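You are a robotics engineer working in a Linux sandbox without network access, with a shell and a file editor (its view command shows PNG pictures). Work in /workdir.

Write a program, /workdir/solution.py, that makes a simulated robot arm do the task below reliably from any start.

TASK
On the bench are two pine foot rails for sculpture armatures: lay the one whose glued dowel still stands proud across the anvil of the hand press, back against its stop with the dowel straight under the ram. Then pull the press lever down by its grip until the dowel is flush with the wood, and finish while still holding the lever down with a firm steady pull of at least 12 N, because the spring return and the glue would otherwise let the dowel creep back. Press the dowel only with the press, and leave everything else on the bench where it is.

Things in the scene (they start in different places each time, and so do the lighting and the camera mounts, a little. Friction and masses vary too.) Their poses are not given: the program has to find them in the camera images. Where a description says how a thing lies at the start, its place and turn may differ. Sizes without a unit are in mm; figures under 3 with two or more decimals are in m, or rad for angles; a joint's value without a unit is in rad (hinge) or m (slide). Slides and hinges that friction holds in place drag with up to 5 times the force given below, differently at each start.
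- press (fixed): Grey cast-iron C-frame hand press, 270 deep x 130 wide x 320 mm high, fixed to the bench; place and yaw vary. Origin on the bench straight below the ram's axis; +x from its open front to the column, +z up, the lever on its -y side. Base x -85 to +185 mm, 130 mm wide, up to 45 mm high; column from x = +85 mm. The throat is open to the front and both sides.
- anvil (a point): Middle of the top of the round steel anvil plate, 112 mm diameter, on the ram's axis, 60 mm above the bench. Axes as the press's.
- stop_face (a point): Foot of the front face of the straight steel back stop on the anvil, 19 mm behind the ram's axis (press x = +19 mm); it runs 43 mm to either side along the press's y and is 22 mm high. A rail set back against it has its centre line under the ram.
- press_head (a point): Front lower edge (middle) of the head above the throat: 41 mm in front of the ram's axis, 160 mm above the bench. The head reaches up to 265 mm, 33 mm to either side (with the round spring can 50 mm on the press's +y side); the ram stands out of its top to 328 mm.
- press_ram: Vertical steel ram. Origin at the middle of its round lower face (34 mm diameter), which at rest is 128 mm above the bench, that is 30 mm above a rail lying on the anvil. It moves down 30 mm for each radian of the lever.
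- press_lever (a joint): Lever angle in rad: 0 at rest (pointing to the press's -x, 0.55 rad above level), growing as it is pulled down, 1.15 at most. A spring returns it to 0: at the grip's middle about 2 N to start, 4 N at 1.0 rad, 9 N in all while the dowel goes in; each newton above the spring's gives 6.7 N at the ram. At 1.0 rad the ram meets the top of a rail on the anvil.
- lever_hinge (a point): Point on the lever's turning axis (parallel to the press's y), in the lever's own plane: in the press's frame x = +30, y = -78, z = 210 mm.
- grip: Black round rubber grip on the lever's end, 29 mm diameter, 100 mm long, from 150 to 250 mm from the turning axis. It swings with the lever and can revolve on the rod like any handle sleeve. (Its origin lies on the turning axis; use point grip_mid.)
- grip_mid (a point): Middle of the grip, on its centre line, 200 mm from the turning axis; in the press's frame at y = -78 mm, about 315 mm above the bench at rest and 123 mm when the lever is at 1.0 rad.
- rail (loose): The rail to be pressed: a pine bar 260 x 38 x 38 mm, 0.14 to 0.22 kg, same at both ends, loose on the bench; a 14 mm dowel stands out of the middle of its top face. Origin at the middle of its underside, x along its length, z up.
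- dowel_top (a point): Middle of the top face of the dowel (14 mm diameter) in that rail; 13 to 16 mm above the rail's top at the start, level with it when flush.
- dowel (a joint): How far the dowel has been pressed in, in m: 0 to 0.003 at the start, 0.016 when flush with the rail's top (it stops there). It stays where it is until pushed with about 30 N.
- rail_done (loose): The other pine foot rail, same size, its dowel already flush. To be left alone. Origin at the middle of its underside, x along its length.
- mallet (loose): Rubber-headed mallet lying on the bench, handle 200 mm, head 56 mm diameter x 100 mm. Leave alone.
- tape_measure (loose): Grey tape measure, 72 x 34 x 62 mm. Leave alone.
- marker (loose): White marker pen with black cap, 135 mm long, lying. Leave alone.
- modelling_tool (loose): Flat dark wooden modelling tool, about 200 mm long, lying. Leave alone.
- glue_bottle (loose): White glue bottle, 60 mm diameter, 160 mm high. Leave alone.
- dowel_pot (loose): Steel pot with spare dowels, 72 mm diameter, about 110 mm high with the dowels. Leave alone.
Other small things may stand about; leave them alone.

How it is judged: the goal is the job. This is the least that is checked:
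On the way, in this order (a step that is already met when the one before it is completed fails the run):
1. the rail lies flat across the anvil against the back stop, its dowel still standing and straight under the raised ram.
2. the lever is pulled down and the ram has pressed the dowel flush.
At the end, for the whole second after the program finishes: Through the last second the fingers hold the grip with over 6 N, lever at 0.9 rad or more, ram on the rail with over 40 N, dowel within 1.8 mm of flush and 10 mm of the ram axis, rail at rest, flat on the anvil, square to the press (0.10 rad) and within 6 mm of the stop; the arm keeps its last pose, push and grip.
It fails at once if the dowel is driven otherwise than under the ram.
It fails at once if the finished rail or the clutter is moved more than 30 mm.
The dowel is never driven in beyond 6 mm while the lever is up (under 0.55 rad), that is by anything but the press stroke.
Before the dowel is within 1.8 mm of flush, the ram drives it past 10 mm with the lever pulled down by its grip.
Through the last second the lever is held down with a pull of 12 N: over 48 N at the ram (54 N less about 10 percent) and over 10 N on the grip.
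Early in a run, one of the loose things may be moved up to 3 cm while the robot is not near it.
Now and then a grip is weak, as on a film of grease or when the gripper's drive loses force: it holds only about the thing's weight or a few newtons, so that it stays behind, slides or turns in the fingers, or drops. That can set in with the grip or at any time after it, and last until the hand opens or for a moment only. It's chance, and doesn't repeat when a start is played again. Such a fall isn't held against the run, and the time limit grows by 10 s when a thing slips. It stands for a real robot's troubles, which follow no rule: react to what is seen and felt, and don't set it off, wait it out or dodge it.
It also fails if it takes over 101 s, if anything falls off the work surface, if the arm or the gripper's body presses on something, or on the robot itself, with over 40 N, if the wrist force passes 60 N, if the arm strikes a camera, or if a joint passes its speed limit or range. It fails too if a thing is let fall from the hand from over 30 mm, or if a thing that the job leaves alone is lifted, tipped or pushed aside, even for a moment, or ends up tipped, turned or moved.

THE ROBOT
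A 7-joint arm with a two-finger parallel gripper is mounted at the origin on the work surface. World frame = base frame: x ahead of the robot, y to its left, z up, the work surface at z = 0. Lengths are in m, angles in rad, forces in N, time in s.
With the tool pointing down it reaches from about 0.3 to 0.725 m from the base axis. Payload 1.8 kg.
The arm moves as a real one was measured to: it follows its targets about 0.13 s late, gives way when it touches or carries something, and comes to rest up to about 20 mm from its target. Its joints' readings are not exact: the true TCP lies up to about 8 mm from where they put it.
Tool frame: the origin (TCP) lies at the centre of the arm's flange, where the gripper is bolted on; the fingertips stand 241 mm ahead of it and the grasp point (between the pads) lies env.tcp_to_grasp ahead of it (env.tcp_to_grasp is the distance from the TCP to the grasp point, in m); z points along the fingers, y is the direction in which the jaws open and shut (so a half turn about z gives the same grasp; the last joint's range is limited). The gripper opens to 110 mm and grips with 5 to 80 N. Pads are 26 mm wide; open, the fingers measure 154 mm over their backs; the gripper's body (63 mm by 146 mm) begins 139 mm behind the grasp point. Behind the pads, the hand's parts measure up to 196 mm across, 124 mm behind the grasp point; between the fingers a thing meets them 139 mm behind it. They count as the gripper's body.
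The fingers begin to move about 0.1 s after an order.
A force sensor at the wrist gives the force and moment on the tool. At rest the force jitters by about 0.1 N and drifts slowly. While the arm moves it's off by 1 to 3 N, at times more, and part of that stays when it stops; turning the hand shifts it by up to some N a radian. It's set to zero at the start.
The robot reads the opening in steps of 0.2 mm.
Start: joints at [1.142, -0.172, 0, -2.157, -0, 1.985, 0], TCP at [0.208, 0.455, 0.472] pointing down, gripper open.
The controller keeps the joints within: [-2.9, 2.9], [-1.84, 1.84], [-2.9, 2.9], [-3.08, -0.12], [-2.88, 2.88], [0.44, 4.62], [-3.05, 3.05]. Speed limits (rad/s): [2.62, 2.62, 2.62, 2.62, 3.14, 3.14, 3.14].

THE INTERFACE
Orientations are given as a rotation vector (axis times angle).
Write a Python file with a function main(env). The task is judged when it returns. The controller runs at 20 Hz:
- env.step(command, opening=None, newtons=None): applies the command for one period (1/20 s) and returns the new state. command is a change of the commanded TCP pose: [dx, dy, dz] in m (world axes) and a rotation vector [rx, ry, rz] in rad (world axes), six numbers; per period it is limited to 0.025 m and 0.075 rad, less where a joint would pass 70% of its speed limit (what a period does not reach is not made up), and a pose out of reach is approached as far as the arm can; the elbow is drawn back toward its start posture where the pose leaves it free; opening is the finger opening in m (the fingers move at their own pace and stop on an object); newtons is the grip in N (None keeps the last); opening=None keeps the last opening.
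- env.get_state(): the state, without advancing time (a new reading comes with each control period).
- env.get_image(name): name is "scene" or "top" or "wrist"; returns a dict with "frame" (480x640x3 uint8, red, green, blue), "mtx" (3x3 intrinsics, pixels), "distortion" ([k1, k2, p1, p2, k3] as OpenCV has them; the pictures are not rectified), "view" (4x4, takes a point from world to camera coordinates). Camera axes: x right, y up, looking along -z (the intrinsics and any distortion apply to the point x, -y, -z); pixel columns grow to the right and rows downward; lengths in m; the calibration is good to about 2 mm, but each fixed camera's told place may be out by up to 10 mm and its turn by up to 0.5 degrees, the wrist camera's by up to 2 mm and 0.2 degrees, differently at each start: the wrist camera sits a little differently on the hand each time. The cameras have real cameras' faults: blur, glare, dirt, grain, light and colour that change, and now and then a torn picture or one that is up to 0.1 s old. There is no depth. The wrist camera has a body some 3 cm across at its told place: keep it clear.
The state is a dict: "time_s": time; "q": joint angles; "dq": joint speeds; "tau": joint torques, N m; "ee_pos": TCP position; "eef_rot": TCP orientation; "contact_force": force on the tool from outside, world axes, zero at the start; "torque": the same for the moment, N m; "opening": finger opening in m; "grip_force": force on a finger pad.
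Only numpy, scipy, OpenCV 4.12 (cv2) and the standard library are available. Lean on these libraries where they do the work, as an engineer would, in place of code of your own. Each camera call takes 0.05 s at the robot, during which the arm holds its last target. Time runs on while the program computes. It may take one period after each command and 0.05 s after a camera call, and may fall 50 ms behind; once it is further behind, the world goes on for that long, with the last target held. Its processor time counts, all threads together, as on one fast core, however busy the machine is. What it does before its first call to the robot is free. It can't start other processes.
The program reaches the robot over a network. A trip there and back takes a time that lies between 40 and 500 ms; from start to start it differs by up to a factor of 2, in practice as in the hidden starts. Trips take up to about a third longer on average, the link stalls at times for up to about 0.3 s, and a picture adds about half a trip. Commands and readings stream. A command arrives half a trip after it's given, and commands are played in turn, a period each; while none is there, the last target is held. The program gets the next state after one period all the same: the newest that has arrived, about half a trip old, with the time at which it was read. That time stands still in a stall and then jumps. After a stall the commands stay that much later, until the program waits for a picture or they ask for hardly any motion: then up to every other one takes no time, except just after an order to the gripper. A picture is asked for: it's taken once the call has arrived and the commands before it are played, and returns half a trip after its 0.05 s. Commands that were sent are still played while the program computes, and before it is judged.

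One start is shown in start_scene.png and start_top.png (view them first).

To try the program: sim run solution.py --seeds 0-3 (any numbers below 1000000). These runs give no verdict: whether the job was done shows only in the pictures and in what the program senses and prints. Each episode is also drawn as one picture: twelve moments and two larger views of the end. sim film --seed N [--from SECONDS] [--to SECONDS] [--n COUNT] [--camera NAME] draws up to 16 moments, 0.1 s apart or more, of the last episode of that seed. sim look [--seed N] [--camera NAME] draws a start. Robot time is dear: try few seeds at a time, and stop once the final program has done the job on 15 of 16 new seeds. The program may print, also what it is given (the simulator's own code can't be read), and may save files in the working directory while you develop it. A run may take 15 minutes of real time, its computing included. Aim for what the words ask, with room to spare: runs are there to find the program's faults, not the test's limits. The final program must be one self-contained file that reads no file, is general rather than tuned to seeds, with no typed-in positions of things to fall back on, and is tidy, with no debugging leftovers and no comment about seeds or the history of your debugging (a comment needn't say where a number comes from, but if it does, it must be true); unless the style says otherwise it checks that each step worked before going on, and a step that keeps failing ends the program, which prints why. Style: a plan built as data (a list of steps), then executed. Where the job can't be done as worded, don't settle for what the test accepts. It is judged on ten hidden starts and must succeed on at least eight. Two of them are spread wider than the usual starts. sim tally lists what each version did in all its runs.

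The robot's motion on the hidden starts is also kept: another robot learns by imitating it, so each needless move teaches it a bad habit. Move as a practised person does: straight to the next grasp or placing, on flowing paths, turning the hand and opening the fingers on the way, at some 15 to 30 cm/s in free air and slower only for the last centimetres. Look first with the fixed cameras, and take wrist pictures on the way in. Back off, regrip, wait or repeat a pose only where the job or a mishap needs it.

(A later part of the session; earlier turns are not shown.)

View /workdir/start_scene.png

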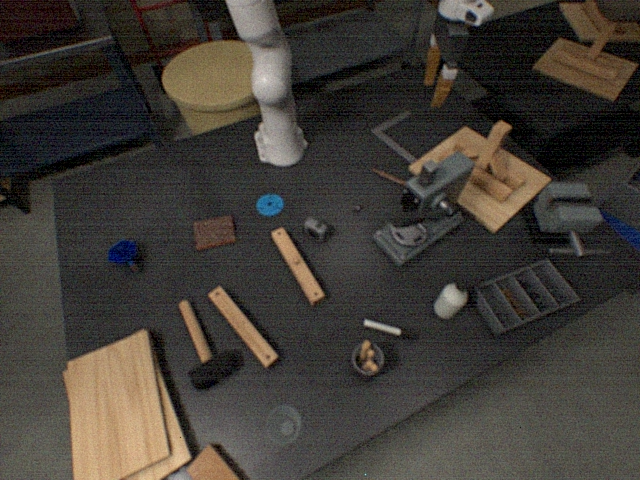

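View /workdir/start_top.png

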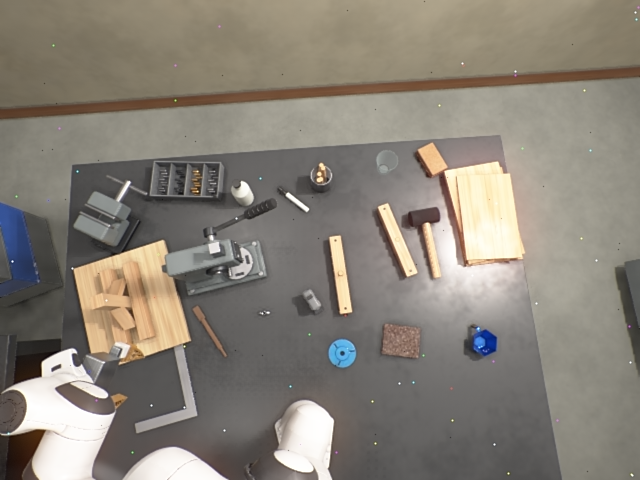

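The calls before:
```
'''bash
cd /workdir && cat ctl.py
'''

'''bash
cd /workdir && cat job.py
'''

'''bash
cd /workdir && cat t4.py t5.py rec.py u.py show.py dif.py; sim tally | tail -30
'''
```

```text


def fit_edges(picture, guess, edges, sigmas, screens=(), reaches=(10, 5, 3)):
    """Refine a pose by pulling the model's edges onto the picture's. `sigmas` says how far
    the guess may be out (x, y, z, then three turns, in the model's frame); `screens` are
    (frame, boxes) that may hide the model. Returns the pose and the share of edges found."""
    for frame, boxes in screens:
        local = np.c_[apply(inv(frame) @ guess, edges[:, :3]), np.arange(len(edges))]
        edges = edges[unhidden(local, apply(inv(frame), picture.eye), boxes)[:, 3].astype(int)]
    pixels = picture.project(apply(guess, edges[:, :3]))
    edges = edges[((pixels > 12) & (pixels < np.array(picture.image.shape[::-1]) - 12)).all(1)]
    if len(edges) < 20:
        return guess, 0.0
    points, tangents = edges[:, :3], np.c_[edges[:, 4], -edges[:, 3], np.zeros(len(edges))]
    rows, shift = np.arange(len(edges)), np.zeros(6)

    def seen(shift, points):
        return picture.project(apply(guess @ pose(shift[:3], shift[3:]), points))

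    for reach in reaches:
        pixels = seen(shift, points)
        along = seen(shift, points + MM * tangents) - pixels
        normals = np.c_[along[:, 1], -along[:, 0]] / np.linalg.norm(along, axis=1, keepdims=True)
        steps = span(0, reach + 1, 0.5)
        profiles = picture.sample(pixels[:, None] + steps[:, None] * normals[:, None])
        slopes = np.nan_to_num(profiles[:, 4:] - profiles[:, :-4])
        steps = steps[2:-2]
        best = np.argmax(slopes * np.exp(-0.5 * (steps / reach) ** 2), axis=1).clip(1, len(steps) - 2)
        a, b, c = (slopes[rows, best + k] for k in (-1, 0, 1))
        offsets = steps[best] + np.clip(0.25 * (a - c) / np.minimum(a - 2 * b + c, -1e-3), -0.5, 0.5)
        weights = np.clip(b / max(0.5 * np.quantile(b, 0.75), 3.0), 0, 1)

        def misses(shift):
            return ((seen(shift, points) - pixels) * normals).sum(1) - offsets

        shift = least_squares(lambda s: np.r_[0.5 * weights * misses(s), s / sigmas], shift,
                              loss="soft_l1", f_scale=0.6, x_scale=sigmas, max_nfev=8).x
    return guess @ pose(shift[:3], shift[3:]), np.mean((np.abs(misses(shift)) < 1.8) & (weights > 0.4))


# The half of a rail that the wrist camera sees; x points away from the robot.
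RAIL_SIDES = [line((-128, -19.25), (30, -19.25), 38, 5), line((30, 19.25), (-128, 19.25), 38, 5)]
RAIL_END = np.vstack([line((-130.3, 15), (-130.3, -15), 38, 2), dark(circle(-115.3, 0, 38, 4.4, 12))])
DOWEL_FOOT = dark(circle(0, 0, 38, 7.1, 48)[16:33])
RAIL_DETAIL = np.vstack(RAIL_SIDES + [RAIL_END, DOWEL_FOOT])
RAIL_PAST_FINGERS = np.vstack([side[side[:, 0] > -0.07] for side in RAIL_SIDES] + [RAIL_END, DOWEL_FOOT])


def rail_from_wrist(picture, guess, screens, slack):
    """Pose of the rail lying on the bench within `slack` of the guess, and the fit's quality."""
    grid = span(guess[0, 3], slack, 0.002), span(guess[1, 3], slack, 0.002), span(yaw_of(guess), 0.4, 0.025)
    matcher = EdgeMatcher(picture, *grid[:2], 0.135, signed=True)
    X, Y = np.meshgrid(grid[0] - guess[0, 3], grid[1] - guess[1, 3])
    volume = [np.minimum(*(matcher.score(side[::2], yaw) for side in RAIL_SIDES))
              + 0.6 * matcher.score(RAIL_END, yaw) - 3 * np.hypot(X, Y) for yaw in grid[2]]
    place, _ = peak(np.array(volume), *grid)
    return fit_edges(picture, flat(*place), RAIL_DETAIL, (0.01, 0.01, 0.005, 1e-4, 1e-4, 0.1), screens,
                     (5, 4, 3))


def held_rail_from_wrist(picture, guess, grasp_x):
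    """Pose of the rail in the fingers, which may have slid or turned about the pads."""
    pivot = np.array([grasp_x, 0, RAIL_SIDE / 2])
    edges = RAIL_PAST_FINGERS - np.r_[pivot, 0, 0]
    at_pivot, quality = fit_edges(picture, guess @ pose(pivot), edges, (0.004, 0.002, 0.002, 1e-4, 0.03, 0.01))
    return at_pivot @ pose(-pivot), quality


def ring_strength(picture, rail, z, directions):
    """How clearly arcs of the dowel's outline show at height z over the rail's middle.
    The arcs face along the rail, where its grain makes no edges."""
    angles = np.concatenate([span(direction, 0.7, 0.14) for direction in directions])
    radii = span(0.007, 0.002, 0.0005)
    ring = np.dstack([np.outer(np.cos(angles), radii), np.outer(np.sin(angles), radii),
                      np.full((len(angles), len(radii)), z)])
    best = 0.0
    for dx, dy in itertools.product(span(0, 0.001, 0.0005), repeat=2):
        values = np.nan_to_num(picture.sample(picture.project(apply(rail, ring + (dx, dy, 0)))))
        step = np.maximum(values[:, 1], values[:, 7]) - values[:, 3:6].min(1)
        best = max(best, np.quantile(step, 0.4) / (values.mean() + 1))
    return best


def flushness(picture, rail):
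    """Well above 1 for a flush dowel, whose outline's far side a standing one hides."""
    return ((ring_strength(picture, rail, RAIL_SIDE, [0]) + 0.01)
            / (ring_strength(picture, rail, DOWEL_TOP, [0, np.pi]) + 0.01))


def clutter_at(picture, rail):
    """How strong the edges are in the place that a rail's near end and the fingers would take."""
    ground = np.nan_to_num(picture.plane(rail, span(-0.11, 0.035, 0.003), span(0, 0.045, 0.003), 0.02))
    return np.quantile(np.hypot(*np.gradient(cv2.GaussianBlur(ground, (0, 0), 1))), 0.95) / (ground.mean() + 1)


def anvil_from_wrist(picture, guess, screens):
    """Pose of the press from its anvil, and the fit's quality."""
    grid = span(guess[0, 3], 0.03, 0.0015), span(guess[1, 3], 0.03, 0.0015), span(yaw_of(guess), 0.08, 0.02)
    matcher = EdgeMatcher(picture, *grid[:2], 0.06, signed=True)
    edges = unhidden(ANVIL_DETAIL, apply(inv(guess), picture.eye), PRESS_BOXES[2:])
    place, _ = peak(np.array([matcher.score(edges, yaw) for yaw in grid[2]]), *grid)
    press = flat(*place)
    return fit_edges(picture, press, ANVIL_DETAIL, (0.01, 0.01, 0.006, 1e-4, 1e-4, 0.03),
                     [(press, PRESS_BOXES[2:])] + screens, (7, 4, 3))


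# ------------------------------------------------------------------ routes
# A "hand" pose is the tool's orientation at the grasp point.

TCP_BEHIND = 0.2224
CAMERA = np.array([0.071, 0.018, -0.202])
DOWN = pose(rotvec=(np.pi, 0, 0))


def finger_boxes(opening):
    inner, outer = opening / 2 - 0.002, opening / 2 + 0.03
    return np.array([[(-0.016, inner, -0.139), (0.016, outer, 0.021)],
                     [(-0.016, -outer, -0.139), (0.016, -inner, 0.021)]])


def hand_balls(opening):
    """Balls (x, y, z, radius) that cover the wrist, the gripper and the camera."""
    balls = [(0, 0, z, 0.052) for z in (-0.255, -0.3, -0.345)] + [(*CAMERA, 0.022), (0.045, 0.01, -0.215, 0.025)]
    for side in (-1, 1):
        balls += [(0, side * y, z, 0.038) for y in (0.015, 0.047) for z in (-0.2, -0.165)]
        balls += [(0, side * y, -0.13, 0.026) for y in (0.04, 0.076)]
        balls += [(0, side * (opening / 2 + r - 0.002), z, r)
                  for z, r in zip(np.linspace(-0.1, 0.006, 6), (0.022, 0.021, 0.019, 0.016, 0.014, 0.013))]
    return np.array(balls)


def finger_backs(opening):
    """Points (balls of no size) on the backs of the fingers, which thicken from their tips."""
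    profile = [(0, 3), (10, 8), (20, 12), (30, 17), (40, 21), (50, 25), (60, 28), (80, 38)]
    return np.array([(x, side * (opening / 2 + thickness * MM), 0.0186 - up * MM, 0)
                     for up, thickness in profile for x in (-0.013, 0, 0.013) for side in (-1, 1)])


def rail_balls(in_hand):
    centres = [(x, 0, 0.019) for x in np.linspace(-0.113, 0.113, 9)] + [(0, 0, 0.034)]
    return np.c_[apply(in_hand, centres), np.full(len(centres), 0.022)]


# An obstacle is a box (frame, low corner, high corner) grown by a radius.

def lever_frame(press, angle):
    """At the hinge; -x runs along the lever and z is its upper side."""
    return press @ pose(HINGE, (0, LEVER_RISE - angle, 0))


def press_obstacles(press):
    anvil = (press, (-0.04, -0.04, 0), (0.04, 0.04, ANVIL_Z - 0.016), 0.016)
    lever = (lever_frame(press, 0), (-0.245, 0, 0), (0, 0, 0), 0.016)
    return [(press, *box, 0) for box in PRESS_BOXES] + [anvil, lever]


def rail_obstacle(rail):
    return rail, (-RAIL_HALF, -RAIL_SIDE / 2, 0), (RAIL_HALF, RAIL_SIDE / 2, RAIL_SIDE), 0


def clearance(hands, balls, obstacles):
    """Least distance from the balls to the obstacles, for each hand pose."""
    centres = balls[:, :3] @ hands[:, :3, :3].transpose(0, 2, 1) + hands[:, None, :3, 3]
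    gaps = []
    for frame, low, high, radius in obstacles:
        local = (centres - frame[:3, 3]) @ frame[:3, :3]
        out = np.maximum(low - local, local - high)
        gaps.append(np.linalg.norm(np.maximum(out, 0), axis=2) + np.minimum(out.max(2), 0) - radius)
    return (np.min(gaps, axis=0) - balls[:, 3]).min(1)


def spare_reach(hands):
    """How far the wrist centre is inside the band that the elbow can reach with ease."""
    axis = hands[:, :3, 2]
    wrist = hands[:, :3, 3] - (TCP_BEHIND + 0.107) * axis
    outward = wrist * (1, 1, 0)
    outward -= axis * (outward * axis).sum(1, keepdims=True)
    wrist -= 0.088 * outward / np.linalg.norm(outward, axis=1, keepdims=True)
    distance = np.linalg.norm(wrist - (0, 0, 0.333), axis=1)
    return np.minimum(distance - 0.21, 0.685 - distance)


def curve(keys, n=200):
    """A smooth path of n poses from the first key pose to the last, drawn toward those between."""
    first = Rotation.from_matrix(keys[0][:3, :3])
    controls = [np.r_[key[:3, 3], turn(keys[0], key)] for key in keys]
    degree = min(2, len(keys) - 1)
    knots = np.r_[[0] * degree, np.linspace(0, 1, len(keys) - degree + 1), [1] * degree]
    values = BSpline(knots, controls, degree)(np.linspace(0, 1, n))
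    path = np.tile(np.eye(4), (n, 1, 1))
    path[:, :3, :3] = (Rotation.from_rotvec(values[:, 3:]) * first).as_matrix()
    path[:, :3, 3] = values[:, :3]
    return path


def moved(T, offset):
    """T shifted by an offset in world axes."""
    return pose(offset) @ T


def nudged(T, change):
    """T shifted and turned about its own origin by six numbers in world axes."""
    return pose(T[:3, 3] + change[:3], change[3:]) @ moved(T, -T[:3, 3])


def backed(hand, distance):
    """The hand drawn back along its fingers."""
    return hand @ pose((0, 0, -distance))


DETOURS = sorted(itertools.product(span(0, 0.15, 0.05), span(0, 0.12, 0.06), (0, 0.05, 0.1, 0.17, 0.25)),
                 key=np.linalg.norm)


def route(leaving, arriving, balls, obstacles, margin=0.035):
    """Key poses of the most direct path that keeps its distance from the obstacles."""
    middle = curve([leaving[-1], arriving[0]], 3)[1]
    ends = np.array([leaving[0], arriving[-1]])
    end_gaps, end_reach = clearance(ends, balls, obstacles), min(0, spare_reach(ends).min())
    best = None
    for detour in [None] + DETOURS[1:]:
        keys = leaving + ([] if detour is None else [moved(middle, detour)]) + arriving
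        path = curve(keys, 36)
        from_ends = np.linalg.norm(path[:, None, :3, 3] - ends[:, :3, 3], axis=2)
        wanted = np.minimum(margin, (end_gaps - 0.006 + 0.15 * from_ends).min(1))
        lack = max((wanted - clearance(path, balls, obstacles)).max(), (end_reach - spare_reach(path)).max())
        cost = 25 * max(lack, 0) + (0 if detour is None else np.linalg.norm(detour))
        if best is None or cost < best[0]:
            best = cost, keys
        if detour is not None and np.linalg.norm(detour) >= best[0] or best[0] == 0:
            break
    return best[1]


# ------------------------------------------------------------------ the arm

PERIOD = 0.05
GRIPPER_MOMENT = 2.07
GRIP_NEWTONS = 75


class Setback(Exception):
    """A step did not work."""


class Arm:
    """Streams hand poses to the robot and trims away the arm's standing error."""
    MEMORY = 15                                   # periods by which a reading may trail its command
    SCALE = np.array([1, 1, 1, 0.2, 0.2, 0.2])    # weighs turns against shifts
    TRIM_LIMIT = np.repeat((0.025, 0.08), 3)

    def __init__(self, env):
        self.env = env
        self.to_hand = pose((0, 0, env.tcp_to_grasp))
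        self.read(env.get_state())
        self.camera_mount = env.get_image("wrist")["view"] @ self.hand
        self.target = self.hand
        self.sent = self.hand @ inv(self.to_hand)
        self.recent = collections.deque([self.target] * self.MEMORY, maxlen=self.MEMORY)
        self.slow_trim, self.quick_trim = np.zeros(6), np.zeros(6)

    def read(self, state):
        self.state = state
        self.hand = pose(state["ee_pos"], state["eef_rot"]) @ self.to_hand
        self.force = np.array(state["contact_force"])
        self.opening = state["opening"]
        # The moment reading includes the gripper's own weight once the hand leans.
        self.moment = state["torque"] - GRIPPER_MOMENT * np.cross(self.hand[:3, 2], (0, 0, -1))

    def step(self, target=None, trim=True, **grip):
        """One period toward the target. In contact the trim must be left as it is."""
        if target is not None:
            self.target = target
        wanted = nudged(self.target, self.slow_trim + self.quick_trim) @ inv(self.to_hand)
        shift, spin = wanted[:3, 3] - self.sent[:3, 3], turn(self.sent, wanted)
        command = np.r_[shift, spin] / max(1, np.linalg.norm(shift) / 0.024, np.linalg.norm(spin) / 0.072)
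        self.sent = nudged(self.sent, command)
        self.read(self.env.step(command, **grip))
        self.recent.append(self.target)
        if trim:
            self.update_trim()

    def update_trim(self):
        """PI correction. The reading's age is unknown, so it is compared with the nearest
        point of the recent path, and only while that path is slow and straight."""
        past = np.array(self.recent)[:-4]
        errors = self.SCALE * np.c_[past[:, :3, 3] - self.hand[:3, 3],
                                    Rotation.from_matrix(past[:, :3, :3] @ self.hand[:3, :3].T).as_rotvec()]
        chord = errors[-1] - errors[0]
        bow = np.linalg.norm(np.outer((errors - errors[0]) @ chord / (chord @ chord + 1e-12), chord)
                             - (errors - errors[0]), axis=1).max()
        speed = np.linalg.norm(chord) / (len(past) * PERIOD)
        errors = interp1d(np.arange(len(past)), errors, axis=0)(np.linspace(0, len(past) - 1, 80))
        error = errors[np.argmin(np.linalg.norm(errors, axis=1))] / self.SCALE
        error /= (1 + (speed / 0.17) ** 6) * (1 + (bow / 0.005) ** 2)
        self.slow_trim = np.clip(self.slow_trim + 0.065 * error, -self.TRIM_LIMIT, self.TRIM_LIMIT)
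        self.quick_trim += 0.25 * (np.clip(0.5 * error, -self.TRIM_LIMIT, self.TRIM_LIMIT) - self.quick_trim)

    def move(self, keys, speed=0.28, landing=0.25, watch=None, trim=True, **grip):
        """Follow a curve of key poses from the present target. The speed dies away with the
        time constant `landing`. Stops early, returning True, once `watch` says so."""
        path = curve(keys)
        turns = Rotation.from_matrix(path[1:, :3, :3] @ path[:-1, :3, :3].transpose(0, 2, 1)).as_rotvec()
        strides = np.c_[np.diff(path[:, :3, 3], axis=0), 0.26 * turns]
        lengths = np.linalg.norm(strides, axis=1) + 1e-9
        done = np.cumsum(lengths) - lengths / 2
        left = lengths.sum() - done
        bend = np.linalg.norm(np.gradient(strides / lengths[:, None], axis=0), axis=1) / lengths
        speeds = np.minimum.reduce([np.full_like(done, speed), np.sqrt(1.4 * done), np.sqrt(0.7 * left),
                                    0.02 + left / landing, np.sqrt(0.7 / (bend + 1e-6)) + 0.02])
        speeds = np.sqrt((speeds ** 2 + 1.4 * np.abs(done[:, None] - done)).min(1))
        times = np.r_[0, np.cumsum(lengths / speeds)]
        ticks = np.linspace(0, times[-1], int(times[-1] / PERIOD) + 2)[1:]
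        targets = np.tile(np.eye(4), (len(ticks), 1, 1))
        targets[:, :3, :3] = Slerp(times, Rotation.from_matrix(path[:, :3, :3]))(ticks).as_matrix()
        targets[:, :3, 3] = interp1d(times, path[:, :3, 3], axis=0)(ticks)
        for target in targets:
            self.step(target, trim, **grip)
            grip = {}
            if watch and watch():
                return True
        return False

    def hold(self, seconds, until=None, trim=True):
        """Keep the target for a while, or until the condition is met (then returns True)."""
        for _ in range(round(seconds / PERIOD)):
            if until and until():
                return True
            self.step(trim=trim)
        return False

    def near(self, tolerances):
        """Whether the hand is at its target to within these distances along its own axes."""
        return (np.abs((inv(self.target) @ self.hand)[:3, 3]) < tolerances).all()

    def look(self):
        """A wrist picture; `hand` becomes the pose that it was taken from."""
        shot = self.env.get_image("wrist")
        self.read(self.env.get_state())
        self.hand = inv(shot["view"]) @ self.camera_mount
        self.recent.extend([self.target] * self.MEMORY)
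        return shot

    def close_fingers(self):
        self.step(trim=False, opening=0.0, newtons=GRIP_NEWTONS)
        self.hold(1.5, lambda: self.state["grip_force"] > 0.7 * GRIP_NEWTONS, trim=False)

    def open_fingers(self, opening):
        """The pause covers the fingers' travel; later commands are played after it."""
        self.step(trim=False, opening=opening)
        self.hold(0.3, trim=False)
```

```text


# ------------------------------------------------------------------ the job

RAIL_OPENING, WIDE_OPENING = 0.058, 0.072
GRASP_Z = 0.027
BUMP_NEWTONS = 15
LEAST_PULL, MOST_PULL = 22.0, 38.0
ARM_STIFFNESS = 120.0     # N at the grip for each radian by which the target leads the lever


def rail_grasp(tilt, offset, height=GRASP_Z):
    """The hand in the rail's frame: at the near end, leaning toward the robot so that
    the wrist camera stays clear of the press's head."""
    return pose((-offset, 0, height), (0, -tilt, 0)) @ DOWN


# In order of preference: grasps that suit the press, grasps that reach in under
# the lever, and poses from which the wrist camera sees the dowel and the near end.
GRASPS = [rail_grasp(*g) for g in [(0.22, 0.096), (0.16, 0.103), (0.3, 0.1), (0.11, 0.11), (0.07, 0.114)]]
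LOW_GRASPS = [rail_grasp(*g) for g in [(0.3, 0.116), (0.38, 0.116), (0.48, 0.116)]]
VIEWS = [rail_grasp(*v) for v in [(0.22, 0.135, 0.185), (0.12, 0.115, 0.185), (0.22, 0.12, 0.14), (0.05, 0.1, 0.19),
                                  (0.32, 0.17, 0.17), (0.35, 0.2, 0.17), (0.45, 0.22, 0.17)]]


def facing_away(rail):
    """The same rail with its x axis pointing away from the robot."""
    return rail if rail[:2, 0] @ rail[:2, 3] > 0 else rail @ flat(0, 0, np.pi)


def cheapest(options, lack):
    """The first of the options, unless a later one lacks clearly less."""
    return options[int(np.argmin([max(lack(option), 0) + 0.0005 * k for k, option in enumerate(options)]))]


class Job:
    """What is known of the scene, and the actions of the plan."""

    def __init__(self, env):
        self.env, self.arm = env, Arm(env)
        self.home = self.arm.target
        self.rail_was_moved = self.dowel_was_pressed = False

    # --- geometry

    def obstacles(self):
        return press_obstacles(self.press) + self.neighbours() + self.tall_things

    def neighbours(self):
        """What may stand right beside the rail's near end."""
        return [rail_obstacle(self.other_rail)] + self.tape

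    def on_anvil(self, x, y=0.0, lift=0.0):
        """Pose of a rail lying across the anvil, displaced in the press's frame."""
        return self.press @ flat(x, y, -np.pi / 2, ANVIL_Z + lift)

    def way_in(self, aside):
        """Rail poses from in front of the throat to just short of the stop."""
        return [self.on_anvil(-0.095, aside, 0.03), self.on_anvil(-0.055, 0.8 * aside, 0.022),
                self.on_anvil(-0.035, max(0.4 * aside, self.shy), 0.007), self.on_anvil(-0.012, self.shy, 0.005)]

    def holding(self, rail):
        return rail @ inv(self.in_hand)

    def on_grip(self, angle):
        """The hand across the grip with the lever at an angle, the camera away from the press."""
        return lever_frame(self.press, angle) @ pose((-GRIP_RADIUS, 0, 0), (-self.roll, 0, 0)) @ pose(
            (0, 0, -0.003), (0, np.pi, 0))

    def lever_angle(self):
        grip = apply(inv(lever_frame(self.press, 0)) @ self.arm.hand, (0, 0, -0.003))
        return np.arctan2(-grip[2], -grip[0])

    def pull(self):
        """Force with which the lever is being pulled down."""
        return (self.arm.force - self.free_force) @ lever_frame(self.press, self.lever_angle())[:3, 2]

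    def lack_of_room(self, hands, margin):
        """By how much the hand poses are too near the press or out of reach."""
        hands = np.array(hands)
        room = clearance(hands, hand_balls(RAIL_OPENING), press_obstacles(self.press)).min()
        return max(margin - room, 0) + max(-spare_reach(hands).min(), 0)

    def fingers(self):
        return self.arm.hand, finger_boxes(self.arm.opening)

    def travel(self, keys, watch=None, **how):
        """A move through free air that gives way and fails on meeting anything."""
        arm, before = self.arm, self.arm.force

        def bumped():
            return np.linalg.norm(arm.force - before) > BUMP_NEWTONS

        stopped = arm.move(keys, watch=lambda: bumped() or watch and watch(), **how)
        if bumped():
            arm.move([arm.target, moved(arm.hand, 0.001 * (arm.force - before))], trim=False)
            raise Setback("the hand met something on its way")
        return stopped

    def look_for(self, interpret, failure, shot=None):
        """The pose that `interpret` finds in a wrist picture. A poor fit calls for another picture."""
        best, best_quality = None, 0.55
        for _ in range(3):
            self.shot, shot = shot or self.arm.look(), None
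            found, quality = interpret(self.shot)
            print('   ', failure, round(quality, 2))  #DBG
            if quality > best_quality:
                best, best_quality = found, quality
            if quality > 0.75:
                break
        if best is None:
            raise Setback(failure)
        return best

    # --- finding things

    def survey(self):
        shots = [self.env.get_image(name) for name in ("top", "scene")]
        grey, wood = ([Picture(shot, mix) for shot in shots] for mix in (GREY, WOOD))
        press = find_on_bench(grey, press_scores, span(np.pi / 2, 0.9, 0.06))[0]
        self.press, score = merged(press)
        if score < 0.36:
            raise Setback("the press is not to be seen")
        rails = find_on_bench(wood, rail_scores, span(0, np.pi / 2, 0.05), 2)
        if min(merged(rail)[1] for rail in rails) < 0.68:
            raise Setback("the two rails are not to be seen")
        rails.sort(key=lambda rail: -sum(dowel_mark(p, flat(*place)) for p, (place, _) in zip(grey, rail)))
        self.rail, self.other_rail = (facing_away(merged(rail)[0]) for rail in rails)
        self.overviews, self.other_flushness = grey, 0.0

    def find_clutter(self):
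        """The tape may stand beside the fingers; the pot and the bottle are higher than the
        rail is carried."""
        taken = [(self.rail, 0.15, 0.04), (self.other_rail, 0.15, 0.04), (self.press @ pose((0.05, 0, 0)), 0.15, 0.08)]
        tape, tape_score = merged(find_on_bench(self.overviews, tape_scores, span(0, 3.05, 0.2), 1, taken)[0])
        self.tape = [(tape, (-0.036, -0.017, 0), (0.036, 0.017, 0.058), 0.006)] if tape_score > 0.5 else []
        print('  tape', tape[:2, 3], tape_score)  #DBG
        pot, pot_score = merged(find_on_bench(self.overviews, pot_scores, [0])[0])
        bottle, bottle_score = merged(find_on_bench(self.overviews, bottle_scores, [0])[0])
        self.tall_things = []
        if pot_score > 0.33:
            self.tall_things.append((pot, (-0.012, -0.012, 0), (0.012, 0.012, 0.09), 0.024))
        if bottle_score > 0.5:
            self.tall_things.append((bottle, (0, 0, 0), (0, 0, 0.13), 0.03))
        self.carry_height = 0.10 if pot_score > 0.33 else 0.15

        def room(rails):
            return clearance(rails, rail_balls(np.eye(4)), self.tall_things).min() if self.tall_things else 1.0

        # The rail keeps toward the robot while its far end passes them, and ends a little
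        # shy of the middle if one stands right beside its place.
        gap = room(self.on_anvil(0)[None])
        if gap < -0.02:
            raise Setback("the bottle or the pot stands where the rail has to lie, and is to be left alone")
        self.shy = np.clip(0.004 - gap, 0, 0.004)
        self.aside = cheapest([0.005, 0.016, 0.028], lambda aside: 0.018 - room(curve(self.way_in(aside), 12)[:7]))

    def reach_over_rail(self):
        view = self.rail @ cheapest(VIEWS, lambda view: self.lack_of_room([self.rail @ view], 0.035))
        keys = route([self.arm.target], [view], hand_balls(WIDE_OPENING), self.obstacles(), 0.045)
        self.travel(keys, landing=0.12, opening=RAIL_OPENING)
        self.arm.hold(0.2)

    def locate_rail(self):
        old = self.rail  #DBG
        self.rail = self.look_for(
            lambda shot: rail_from_wrist(Picture(shot, CHROMA), self.rail, [self.fingers()], 0.055),
            "the rail is not where it was seen")
        print('  rail', (inv(old) @ self.rail)[:3, 3], yaw_of(inv(old) @ self.rail))  #DBG
        self.free_moment = self.arm.moment
        if clearance(np.array([self.rail @ GRASPS[0]]), finger_backs(RAIL_OPENING),
                     [rail_obstacle(self.other_rail)])[0] < 0.04:
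            other, quality = rail_from_wrist(Picture(self.shot, CHROMA), self.other_rail, [self.fingers()], 0.026)
            print('  other', quality, (inv(self.other_rail) @ other)[:3, 3])  #DBG
            if quality > 0.7 and abs((inv(self.rail) @ other)[1, 3]) > RAIL_SIDE:
                self.other_rail = other

    def check_dowel(self):
        self.flushness = flushness(Picture(self.shot, BLUISH), self.rail)
        print('  flushness', self.flushness)  #DBG
        if self.rail_was_moved and self.flushness > 0.9:
            raise Setback("no dowel stands on this rail")
        if self.flushness > max(1.1, self.other_flushness):
            raise Setback("this rail's dowel is flush")

    # --- the rail

    def choose_grasp(self):
        def lack(grasp):
            in_press = np.array([self.way_in(self.aside)[0], self.on_anvil(0)]) @ grasp
            return (self.lack_of_room([backed(self.rail @ grasp, 0.04), self.rail @ grasp], 0.025)
                    + 2 * max(-spare_reach(in_press).min(), 0))

        self.grasp = cheapest(GRASPS, lack)
        hands = np.array([backed(self.rail @ self.grasp, 0.04), self.rail @ self.grasp])
        room = clearance(hands, hand_balls(RAIL_OPENING), press_obstacles(self.press)).min()
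        print('  grasp', [i for i, g in enumerate(GRASPS) if g is self.grasp], room, self.aside)  #DBG
        if room < 0.008:
            raise Setback("the rail lies too far in under the lever")

    def grasp_rail(self):
        arm = self.arm

        def placed(option):
            """Hand pose and opening for given gaps between the rail and its left and right finger."""
            higher, left, right = option
            return self.rail @ moved(self.grasp, (0, (left - right) / 2, higher)), RAIL_SIDE + left + right

        def crowding(option):
            hand, opening = placed(option)
            return 0.008 - clearance(hand[None], finger_backs(opening), self.neighbours())[0]

        gaps = [(0.01, 0.01), (0.005, 0.01), (0.01, 0.005), (0.005, 0.005)]
        option = cheapest([(higher, *gap) for gap in gaps for higher in (0, 0.004)], crowding)
        goal, opening = placed(option)
        print('  fingers', option, 0.008 - crowding(option))  #DBG
        tight = min(option[1:]) < 0.01
        above = backed(goal, 0.042)
        keys = route([arm.target], [backed(goal, 0.08), above if tight else goal], hand_balls(opening),
                     press_obstacles(self.press), 0.015)
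        self.travel(keys, speed=0.17, landing=0.35, opening=opening)
        if tight:
            arm.hold(2.0, lambda: arm.near((0.008, 0.0015, 0.008)))
            print('  above', (inv(above) @ arm.hand)[:3, 3])  #DBG
            self.travel([arm.target, goal], speed=0.05)
        arm.hold(0.6, lambda: arm.near((0.01, 0.005, 0.005)))
        arm.hold(2.0, lambda: arm.near((0.012, 0.009, 0.008)))
        print('  grasp err', (inv(goal) @ arm.hand)[:3, 3], turn(goal, arm.hand), arm.force)  #DBG
        if not arm.near((0.012, 0.009, 0.008)):
            raise Setback("the fingers did not get down beside the rail")
        self.close_on_rail()

    def close_on_rail(self):
        arm = self.arm
        arm.close_fingers()
        if not 0.031 < arm.opening < 0.041:
            raise Setback("the fingers did not close on the rail")
        # The jaws centre the rail and square it; its place along them is as it lay.
        hand = inv(self.rail) @ arm.hand
        self.in_hand = inv(rail_grasp(np.arctan2(hand[0, 2], -hand[2, 2]), -hand[0, 3], hand[2, 3]))
        self.rail_was_moved = True

    def carry_rail(self):
        arm, loads = self.arm, collections.deque(maxlen=4)

        def slipping():
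            """The overhanging rail's moment about the jaws' axis vanishes when it turns or drops."""
            if (arm.hand @ self.in_hand)[2, 3] > self.rail[2, 3] + 0.008:
                loads.append((self.free_moment - arm.moment) @ arm.hand[:3, 1])
                if len(loads) == loads.maxlen: self.minload = min(getattr(self, 'minload', 9), np.mean(loads))  #DBG
            return arm.opening < 0.028 or len(loads) == loads.maxlen and np.mean(loads) < 0.085

        balls = np.vstack([hand_balls(RAIL_SIDE), rail_balls(self.in_hand)])
        front = self.holding(self.way_in(self.aside)[0])
        # Straight up, unless the lever overhangs: then also back along the rail.
        lifts = [[moved(arm.target, self.rail[:3, :3] @ (-k * back, 0, up * self.carry_height))
                  for k, up in ((0, 0), (0.4, 0.6), (1, 1))] for back in (0, 0.04, 0.08, 0.12, 0.16)]
        leaving = cheapest(lifts, lambda lift: 0.025 - clearance(
            curve(lift, 8)[2:], balls, press_obstacles(self.press)).min())
        arriving = [front] if self.carry_height < 0.12 else [moved(front, (0, 0, 0.05)), front]
        while self.travel(route(leaving, arriving, balls, self.obstacles()), slipping, speed=0.22, landing=0.12):
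            self.check_rail_held()
            loads.clear()
            leaving = [arm.target, moved(arm.target, (0, 0, max(front[2, 3] - arm.target[2, 3], 0)))]
        arm.hold(0.2)
        print('  minload', self.minload)  #DBG

    def check_rail_held(self):
        def interpret(shot):
            if self.arm.opening < 0.028:
                raise Setback("the rail has dropped")
            guess = self.arm.hand @ self.in_hand
            rail, quality = held_rail_from_wrist(Picture(shot, CHROMA), guess, inv(self.in_hand)[0, 3])
            print('  held', (inv(rail) @ self.arm.hand)[:3, 3], (inv(guess) @ rail)[:3, 3], turn(np.eye(4), inv(guess) @ rail))  #DBG
            return inv(self.arm.hand) @ rail, quality

        # A small droop is made up for by leaning the hand further.
        in_hand = self.look_for(interpret, "the rail has slipped in the fingers")
        droop = turn(inv(in_hand), self.grasp)[1]
        hands = np.array([self.way_in(self.aside)[0], self.on_anvil(0)]) @ inv(in_hand)
        if not -0.07 < droop < 0.15 or droop > 0.05 and spare_reach(hands).min() < -0.008:
            raise Setback("the rail has turned in the fingers")
        self.in_hand = in_hand

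    def locate_anvil(self):
        def interpret(shot):
            rail, low, high, _ = rail_obstacle(self.arm.hand @ self.in_hand)
            return anvil_from_wrist(Picture(shot, GREY), self.press, [(rail, np.array([(low, high)]))])

        old = self.press  #DBG
        self.press = self.look_for(interpret, "the anvil is not to be seen", self.shot)
        print('  anvil', (inv(old) @ self.press)[:3, 3], turn(old, self.press))  #DBG

    def seat_rail(self):
        """In just above the anvil, then back against the stop and down."""
        arm, moment = self.arm, self.arm.moment

        def place():
            return (inv(self.on_anvil(0, self.shy)) @ arm.hand @ self.in_hand)[:3, 3]

        def push():
            return (moment - arm.moment) @ arm.hand[:3, 0] / TCP_BEHIND

        rails = self.way_in(self.aside)[1:] + [self.on_anvil(0.002, self.shy, 0.004)]
        self.travel([arm.target] + [self.holding(rail) for rail in rails], speed=0.08, landing=0.45)
        arm.hold(0.8, lambda: abs(place()[0]) < 0.0035)
        print('  at', place(), arm.force, push())  #DBG
        arm.move([arm.target] + [self.holding(self.on_anvil(x, self.shy, -0.002)) for x in (0.004, 0.006, 0.022)],
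                 speed=0.015, trim=False, watch=lambda: push() > 1.0 and place()[1] > -0.005)
        arm.hold(0.6, lambda: push() > 1.5, trim=False)
        print('  seat', place(), arm.force, push(), arm.moment - moment, turn(self.on_anvil(0), arm.hand @ self.in_hand))  #DBG
        _, back, height = place()
        if push() < 1.0 or abs(back) > 0.007 or height > 0.009:
            raise Setback("the rail did not come to rest against the stop")

    def release_rail(self):
        def interpret(shot):
            return fit_edges(Picture(shot, CHROMA), self.on_anvil(0), RAIL_DETAIL, (0.01, 0.01, 0.001, 1e-4, 1e-4, 0.05),
                             [self.fingers(), (self.press, PRESS_BOXES[2:])], (24, 10, 4))

        self.arm.open_fingers(WIDE_OPENING)
        self.rail = self.look_for(interpret, "the rail is not to be seen on the anvil")
        print('  placed', (inv(self.on_anvil(0)) @ self.rail)[:3, 3], yaw_of(inv(self.on_anvil(0)) @ self.rail))  #DBG

    def check_seat(self):
        error = inv(self.on_anvil(0)) @ self.rail
        if abs(error[0, 3]) > 0.0065 or abs(error[1, 3]) > 0.005 or abs(yaw_of(error)) > 0.05:
            raise Setback("the dowel is not under the ram")

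    # --- the lever

    def reach_grip(self):
        arm = self.arm

        def lack(roll):
            self.roll = roll
            return -spare_reach(np.array([backed(self.on_grip(0), 0.07), self.on_grip(0.5), self.on_grip(1)])).min()

        self.roll = cheapest([0, 0.15, 0.3, 0.45, 0.6], lack)
        goal = self.on_grip(0)
        keys = route([arm.target, backed(arm.target, 0.07)], [backed(goal, 0.09), backed(goal, 0.04), goal],
                     hand_balls(WIDE_OPENING), press_obstacles(self.press) + [rail_obstacle(self.rail)], 0.03)
        self.travel(keys, landing=0.3)
        arm.hold(2.0, lambda: arm.near((0.012, 0.012, 0.007)))
        print('  grip err', self.roll, (inv(goal) @ arm.hand)[:3, 3], turn(goal, arm.hand), arm.force)  #DBG

    def take_grip(self):
        self.free_force = self.arm.force
        self.arm.close_fingers()
        if not 0.02 < self.arm.opening < 0.034:
            raise Setback("the fingers did not close on the grip")

    def lever_target(self, stroke):
        """Past the flush angle the stroke only loads the yielding arm, along the pull."""
        angle = min(stroke, LEVER_FLUSH)
        return moved(self.on_grip(angle), -GRIP_RADIUS * (stroke - angle) * lever_frame(self.press, angle)[:3, 2])

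    def pull_lever(self):
        """Swing the lever down, then raise the pull to well above what moved the dowel."""
        arm, rate, strokes, angles, pulls = self.arm, 0.0, [0.0] * Arm.MEMORY, [], []
        first_stroke, self.dowel_was_pressed = not self.dowel_was_pressed, True

        def pull_between(low, high):
            return np.median([p for a, p in zip(angles, pulls) if low < a < high] or 0)

        for _ in range(round(10 / PERIOD)):
            angles.append(self.lever_angle())
            pulls.append(self.pull())
            stroke, angle, pull = strokes[-1], angles[-1], np.mean(pulls[-3:])
            wanted = np.clip(pull_between(0.64, 0.92) + 10, LEAST_PULL, MOST_PULL)
            if len(angles) % 6 == 0 and angle > 0.25 and not first_stroke: print('   %.2f s %.3f a %.3f' % (arm.state['time_s'], stroke, angle), ((arm.force - self.free_force) @ lever_frame(self.press, angle)[:3, :3]).round(1), turn(self.on_grip(angle), arm.hand).round(2), arm.opening, round(arm.state['grip_force']))  #DBG
            if not 0.018 < arm.opening < 0.034 or angle > LEVER_FLUSH + 0.1:
                raise Setback("the grip has slipped")
            if first_stroke and min(angles[-8:]) > 0.62 and np.mean(pulls[-8:]) < pull_between(0.2, 0.42) + 1.0:
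                raise Setback("the dowel's resistance is not felt, so the grip has slipped")
            if angle > LEVER_FLUSH - 0.07 and pull > wanted - 2 and np.ptp(angles[-8:]) < 0.012:
                print('  pulls', pull_between(0.2, 0.42), pull_between(0.64, 0.92), stroke)  #DBG
                return
            # Head for the stroke that should give nearly the wanted pull; the rest goes by
            # feel, allowing for the commands whose effect has not been read yet.
            swing = (LEVER_FLUSH + 0.04 + wanted / ARM_STIFFNESS - stroke) / 0.25
            loading = ((wanted - pull) / ARM_STIFFNESS - (stroke - strokes[-12])) / 0.3
            rate = min(np.clip(max(swing, loading), 0, 0.6), rate + 0.07) if pull < MOST_PULL else 0
            strokes.append(stroke + rate * PERIOD)
            arm.step(self.lever_target(strokes[-1]), trim=False)
        raise Setback("the lever does not go down far enough")

    def hold_lever(self):
        angle = self.lever_angle()
        if self.arm.hold(0.7, lambda: self.pull() < 17 or abs(self.lever_angle() - angle) > 0.03, trim=False):
            raise Setback("the pull on the lever did not hold")
        print(f"Dowel flush; holding the lever at {self.lever_angle():.2f} rad with {self.pull():.0f} N.")

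    # --- recoveries

    def turn_to_other_rail(self):
        self.rail, self.other_rail = self.other_rail, self.rail
        self.other_flushness = self.flushness

    def fetch_rail_from_under_lever(self):
        """With the hand held low, move the rail to a free place where it can be grasped properly."""
        arm, balls = self.arm, np.vstack([hand_balls(RAIL_OPENING), rail_balls(inv(GRASPS[0]))])

        def lack(rail):
            crowding = 0.015 - clearance(np.array([rail @ GRASPS[0]]), balls, self.obstacles())[0]
            return (self.lack_of_room([rail @ VIEWS[2], rail @ GRASPS[0]], 0.03) + 3 * max(crowding, 0)
                    + 0.3 * max(clutter_at(self.overviews[0], rail) - 0.05, 0))

        place = cheapest([self.rail @ pose((-back, side, 0)) for back in (0.09, 0.12, 0.15)
                          for side in (0, -0.03, 0.03)], lack)
        print('  fetch', (inv(self.rail) @ place)[:3, 3], lack(place), clutter_at(self.overviews[0], place))  #DBG
        self.grasp = cheapest(LOW_GRASPS, lambda grasp: self.lack_of_room([self.rail @ grasp], 0.016))
        self.grasp_rail()
        goal = moved(self.holding(place), (0, 0, -0.002))
        self.travel([arm.target, moved(arm.target, (0, 0, 0.025)), moved(goal, (0, 0, 0.025)), goal], speed=0.12)
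        arm.hold(0.3)
        self.rail = place
        self.let_go()

    def let_go(self):
        arm = self.arm
        if arm.opening < RAIL_OPENING - 0.004:
            arm.open_fingers(RAIL_OPENING)
        arm.move([arm.target, backed(arm.target, max(0.14 - arm.target[2, 3], 0.03))], speed=0.18)

    def withdraw(self):
        """Out of the fixed cameras' way."""
        self.let_go()
        self.travel(route([self.arm.target], [self.home], hand_balls(WIDE_OPENING), self.obstacles(), 0.045))

    def set_rail_down(self):
        """Lay a rail that has turned in the fingers on the nearest free place, and let go."""
        arm = self.arm
        here = arm.target @ self.in_hand
        here = flat(here[0, 3], here[1, 3], yaw_of(here), self.rail[2, 3])
        if arm.opening > 0.028:
            balls = np.vstack([rail_balls(self.in_hand), hand_balls(RAIL_OPENING)])
            places = [here @ pose((0, y, 0)) for y in sorted(span(0, 0.14, 0.01), key=abs)]
            if np.linalg.norm(here[:2, 3] - self.rail[:2, 3]) < 0.08:
                places = [self.rail]
            here = cheapest(places, lambda p: 0.015 - clearance(self.holding(p)[None], balls, self.obstacles())[0])
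            goal, before = self.holding(here), arm.force
            above = moved(goal, (0, 0, arm.target[2, 3] - goal[2, 3]))
            arm.move([arm.target, above, above, goal], speed=0.1, newtons=10, trim=False,
                     watch=lambda: arm.force[2] - before[2] > 8)
            arm.hold(0.3, trim=False)
        self.rail = here
        self.let_go()

    def draw_rail_out(self):
        arm = self.arm
        arm.move([arm.target] + [self.holding(rail) for rail in self.way_in(self.aside)[::-1]], speed=0.08)
        arm.hold(0.2)

    def take_rail_again(self):
        self.arm.move([self.arm.target, self.rail @ self.grasp], speed=0.05)
        self.close_on_rail()
        self.draw_rail_out()

    def back_off_grip(self):
        if self.arm.opening < WIDE_OPENING - 0.004:
            self.arm.open_fingers(WIDE_OPENING)

    def let_lever_up(self):
        """Guide the lever back to rest and open the fingers around its grip."""
        arm = self.arm

        def arc():
            return [arm.target] + [self.on_grip(a) for a in np.linspace(self.lever_angle(), 0, 8)]

        arm.move(arc(), speed=0.15, trim=False, newtons=10, watch=lambda: self.pull() < -3 or arm.opening < 0.018)
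        arm.open_fingers(WIDE_OPENING)
        arm.move(arc(), speed=0.15)
        arm.hold(2.0, lambda: arm.near((0.012, 0.012, 0.007)))


# ------------------------------------------------------------------ the plan

Step = collections.namedtuple("Step", "name action recovery resume tries")

PLAN = [
    #    name               action                 after a setback: do      and resume at     tries
    Step("survey",          Job.survey,            None,                    "survey",         5),
    Step("find clutter",    Job.find_clutter,      None,                    "survey",         3),
    Step("reach rail",      Job.reach_over_rail,   Job.withdraw,            "survey",         2),
    Step("locate rail",     Job.locate_rail,       Job.withdraw,            "survey",         3),
    Step("check dowel",     Job.check_dowel,       Job.turn_to_other_rail,  "reach rail",     3),
    Step("choose grasp",    Job.choose_grasp,      Job.fetch_rail_from_under_lever, "reach rail", 3),
    Step("grasp rail",      Job.grasp_rail,        Job.let_go,              "reach rail",     3),
    Step("carry rail",      Job.carry_rail,        Job.set_rail_down,       "reach rail",     4),
    Step("check hold",      Job.check_rail_held,   Job.set_rail_down,       "reach rail",     3),
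    Step("locate anvil",    Job.locate_anvil,      None,                    "check hold",     2),
    Step("seat rail",       Job.seat_rail,         Job.draw_rail_out,       "check hold",     3),
    Step("release rail",    Job.release_rail,      Job.withdraw,            "survey",         2),
    Step("check seat",      Job.check_seat,        Job.take_rail_again,     "check hold",     3),
    Step("reach grip",      Job.reach_grip,        None,                    "reach grip",     2),
    Step("take grip",       Job.take_grip,         Job.back_off_grip,       "reach grip",     3),
    Step("pull lever",      Job.pull_lever,        Job.let_lever_up,        "take grip",      4),
    Step("hold lever",      Job.hold_lever,        Job.let_lever_up,        "take grip",      3),
]


def main(env):
    job, failures, names = Job(env), collections.Counter(), [step.name for step in PLAN]
    index = 0
    while index < len(PLAN):
        step = PLAN[index]
        print('%.1f' % job.arm.state['time_s'], step.name)  #DBG
        try:
            step.action(job)
            index += 1
        except Setback as setback:
            failures[step.name] += 1
            if failures[step.name] >= step.tries:
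                print(f"Giving up at '{step.name}': {setback}.")
                return
            print(f"Setback at '{step.name}': {setback}.")
            try:
                if step.recovery:
                    step.recovery(job)
            except Setback as second:
                print(f"Giving up: no recovery from '{step.name}', {second}.")
                return
            index = names.index(step.resume)
```

```text
from u import load
from full import *
import time
from multiprocessing import Pool
np.set_printoptions(precision=3,suppress=True,linewidth=200)
SIDE=TAPE_OUTLINE[:26]; SL=TAPE_OUTLINE[26:]
def ts2(picture,xs,ys,yaws):
    m=EdgeMatcher(picture,xs,ys,0.04,signed=True)
    return np.array([0.7*np.abs(m.score(SIDE,y))+0.3*m.score(SL,y) for y in yaws])
def ts3(picture,xs,ys,yaws):
    m=EdgeMatcher(picture,xs,ys,0.04,signed=True)
    return np.array([0.25*(np.abs(m.score(SIDE[:9],y))+np.abs(m.score(SIDE[9:18],y)))+0.15*np.abs(m.score(SIDE[18:],y))+0.35*m.score(SL,y) for y in yaws])
def f(n):
    d=load(n)
    shots=[d['top'][0],d['scene'][0]] if n[0]=='s' else [[p[1] for p in d['pics'] if p[0]==c][0] for c in ('top','scene')]
    G=[Picture(x,GREY) for x in shots]
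    rails=find_on_bench([Picture(x,WOOD) for x in shots],rail_scores,span(0,np.pi/2,.05),2)
    pr=merged(find_on_bench(G,press_scores,span(np.pi/2,.9,.06))[0])[0]
    tk=[(merged(r)[0],.15,.04) for r in rails]+[(pr@pose((.05,0,0)),.15,.08)]
    o=n
    for fn in (tape_scores,ts2,ts3):
        b=find_on_bench(G,fn,span(0,3.05,.2),1,tk)[0]; p=b[0][0]
        o+=' | %s %s %.2f %.2f'%('ok ' if .27<p[0]<.45 and -.14<p[1]<.03 else 'BAD',p[:2],b[0][1],b[1][1])
    return o
if __name__=='__main__':
    for r in Pool(4).map(f,['s%d'%s for s in range(48)]+['d100','d101','d102','d103']): print(r)
from u import load
from full import *
np.set_printoptions(precision=3,suppress=True,linewidth=200)
d0=load('s0'); s=d0['state']; M=d0['wrist'][0]['view']@pose(s['ee_pos'],s['eef_rot'])@pose((0,0,.2224))
ims=[]
for n,k in (('e19',1),('b19',0),('d103',1),('d101',5),('d103',2),('a12',1)):
    d=load(n); P={c:[p[1] for p in d['pics'] if p[0]==c] for c in ('top','scene','wrist')}
    G=[Picture(P[c][0],GREY) for c in ('top','scene')]
    rails=find_on_bench([Picture(P[c][0],WOOD) for c in ('top','scene')],rail_scores,span(0,np.pi/2,.05),2)
    g,sc=merged(find_on_bench(G,tape_scores,span(0,3.05,.2),1,[(merged(r)[0],.15,.04) for r in rails])[0])
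    w=P['wrist'][k]; pic=Picture(w,GREY); hand=inv(w['view'])@M
    grid=span(g[0,3],.02,.0015),span(g[1,3],.02,.0015),span(yaw_of(g),.2,.05)
    loc=np.c_[apply(inv(hand)@g,TAPE_OUTLINE[:,:3]),np.arange(len(TAPE_OUTLINE))]
    e=TAPE_OUTLINE[unhidden(loc,apply(inv(hand),pic.eye),finger_boxes(.058))[:,3].astype(int)]
    m=EdgeMatcher(pic,*grid[:2],.045,True); pl,q=peak(np.array([m.score(e,y) for y in grid[2]]),*grid)
    print(n,g[:2,3],sc,len(e),len(TAPE_OUTLINE),pl[:2]-g[:2,3],q)
    im=w['frame'][:,:,::-1].copy()
    for T,c in ((g,(255,0,0)),(flat(*pl),(0,255,255))):
        for u in pic.project(apply(T,e[:,:3])): cv2.circle(im,tuple(np.int32(u)),2,c,-1)
    ims.append(im)
cv2.imwrite('z.png',np.vstack([np.hstack(ims[:3]),np.hstack(ims[3:])]))


import os, pickle, traceback
np.set_printoptions(precision=4, suppress=True, linewidth=160)
_main = main
class _Rec:
    def __init__(s, env): s.env=env; s.tcp_to_grasp=env.tcp_to_grasp; s.log=[]; s.pics=[]
    def step(s,c,**k):
        st=s.env.step(c,**k); s.log.append((np.array(c),k,st)); return st
    def get_state(s): return s.env.get_state()
    def get_image(s,n):
        im=s.env.get_image(n); s.pics.append((n,im,s.env.get_state(),len(s.log))); return im
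def main(env):
    r=_Rec(env); s0=env.get_state()
    try: _main(r)
    except Exception: print(traceback.format_exc())
    fn='/workdir/data/g%d.pkl'%os.getpid()
    pickle.dump(dict(log=r.log,pics=r.pics,s0=s0),open(fn,'wb')); print(fn)
import pickle,cv2,numpy as np
from scipy.spatial.transform import Rotation as R
np.set_printoptions(precision=4,suppress=True,linewidth=160)
def load(n): return pickle.load(open(f'/workdir/data/{n}.pkl','rb'))
def proj(im,P):
    P=np.asarray(P,float); c=P@im['view'][:3,:3].T+im['view'][:3,3]
    x=c[...,0]/-c[...,2]; y=c[...,1]/c[...,2]
    k1,k2,p1,p2,k3=im['distortion']; r=x*x+y*y; f=1+r*(k1+r*(k2+r*k3))
    xd=x*f+2*p1*x*y+p2*(r+2*x*x); yd=y*f+p1*(r+2*y*y)+2*p2*x*y
    K=im['mtx']; return np.stack([K[0,0]*xd+K[0,2],K[1,1]*yd+K[1,2]],-1)
def back(im,uv,z):
    n=cv2.undistortPoints(np.array(uv,float).reshape(1,1,2),im['mtx'],im['distortion']).ravel()
    T=np.linalg.inv(im['view']); d=T[:3,:3]@[n[0],-n[1],-1]; return T[:3,3]+d*(z-T[2,3])/d[2]
from u import *
import sys
ims=[]
for n in sys.argv[1:]:
    ims+=[p[1]['frame'][:,:,::-1] for p in load(n)['pics'] if p[0]=='wrist']
while len(ims)%3: ims.append(ims[0]*0)
cv2.imwrite('z.png',np.vstack([np.hstack(ims[i:i+3]) for i in range(0,len(ims),3)]))
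import subprocess,sys,cv2,numpy as np,re
out=[]
for s in sys.argv[1:]:
  for cam,(x,y) in (('top',(150,120)),('scene',(150,170))):
    r=subprocess.run(f'sim film --seed {s} --n 4 --camera {cam}',shell=True,capture_output=True,text=True).stdout
    im=cv2.imread(r.split()[-1],0); a=im[:450,:600]; b=im[450:,:600] if cam=='top' else im[450:,600:]
    o=np.dstack([b,b,a])[y:y+220,x:x+320]
    o=cv2.resize(o,None,fx=1.5,fy=1.5,interpolation=cv2.INTER_CUBIC); cv2.putText(o,s,(5,20),0,.7,(0,255,0),2); out.append(o)
while len(out)%4: out.append(out[0]*0)
cv2.imwrite('z.png',np.vstack([np.hstack(out[i:i+4]) for i in range(0,len(out),4)]))
version 1, grab.py: 2 runs, on seeds 0-1; peak wrist force 0 N, highest fall 0 mm, largest shift of a thing to be left alone 0 mm
version 2, grab.py: 46 runs, on seeds 2-47; peak wrist force 0 N, highest fall 0 mm, largest shift of a thing to be left alone 0 mm
version 3, survey.py: 1 runs, on seeds 12; peak wrist force 2 N, highest fall 0 mm, largest shift of a thing to be left alone 0 mm
version 4, dev.py: 1 runs, on seeds 12; peak wrist force 33 N, highest fall 0 mm, largest shift of a thing to be left alone 0 mm
version 5, dev.py: 2 runs, on seeds 18-19; peak wrist force 37 N, highest fall 0 mm, largest shift of a thing to be left alone 6 mm
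version 6, dev.py: 3 runs, on seeds 2,13,18; peak wrist force 22 N, highest fall 0 mm, largest shift of a thing to be left alone 34 mm
version 7, dev.py: 4 runs, on seeds 100-103; peak wrist force 23 N, highest fall 2 mm, largest shift of a thing to be left alone 9 mm
version 8, dev.py: 4 runs, on seeds 18-19,30,101; peak wrist force 26 N, highest fall 0 mm, largest shift of a thing to be left alone 5 mm
The program as it stands hasn't run.
```

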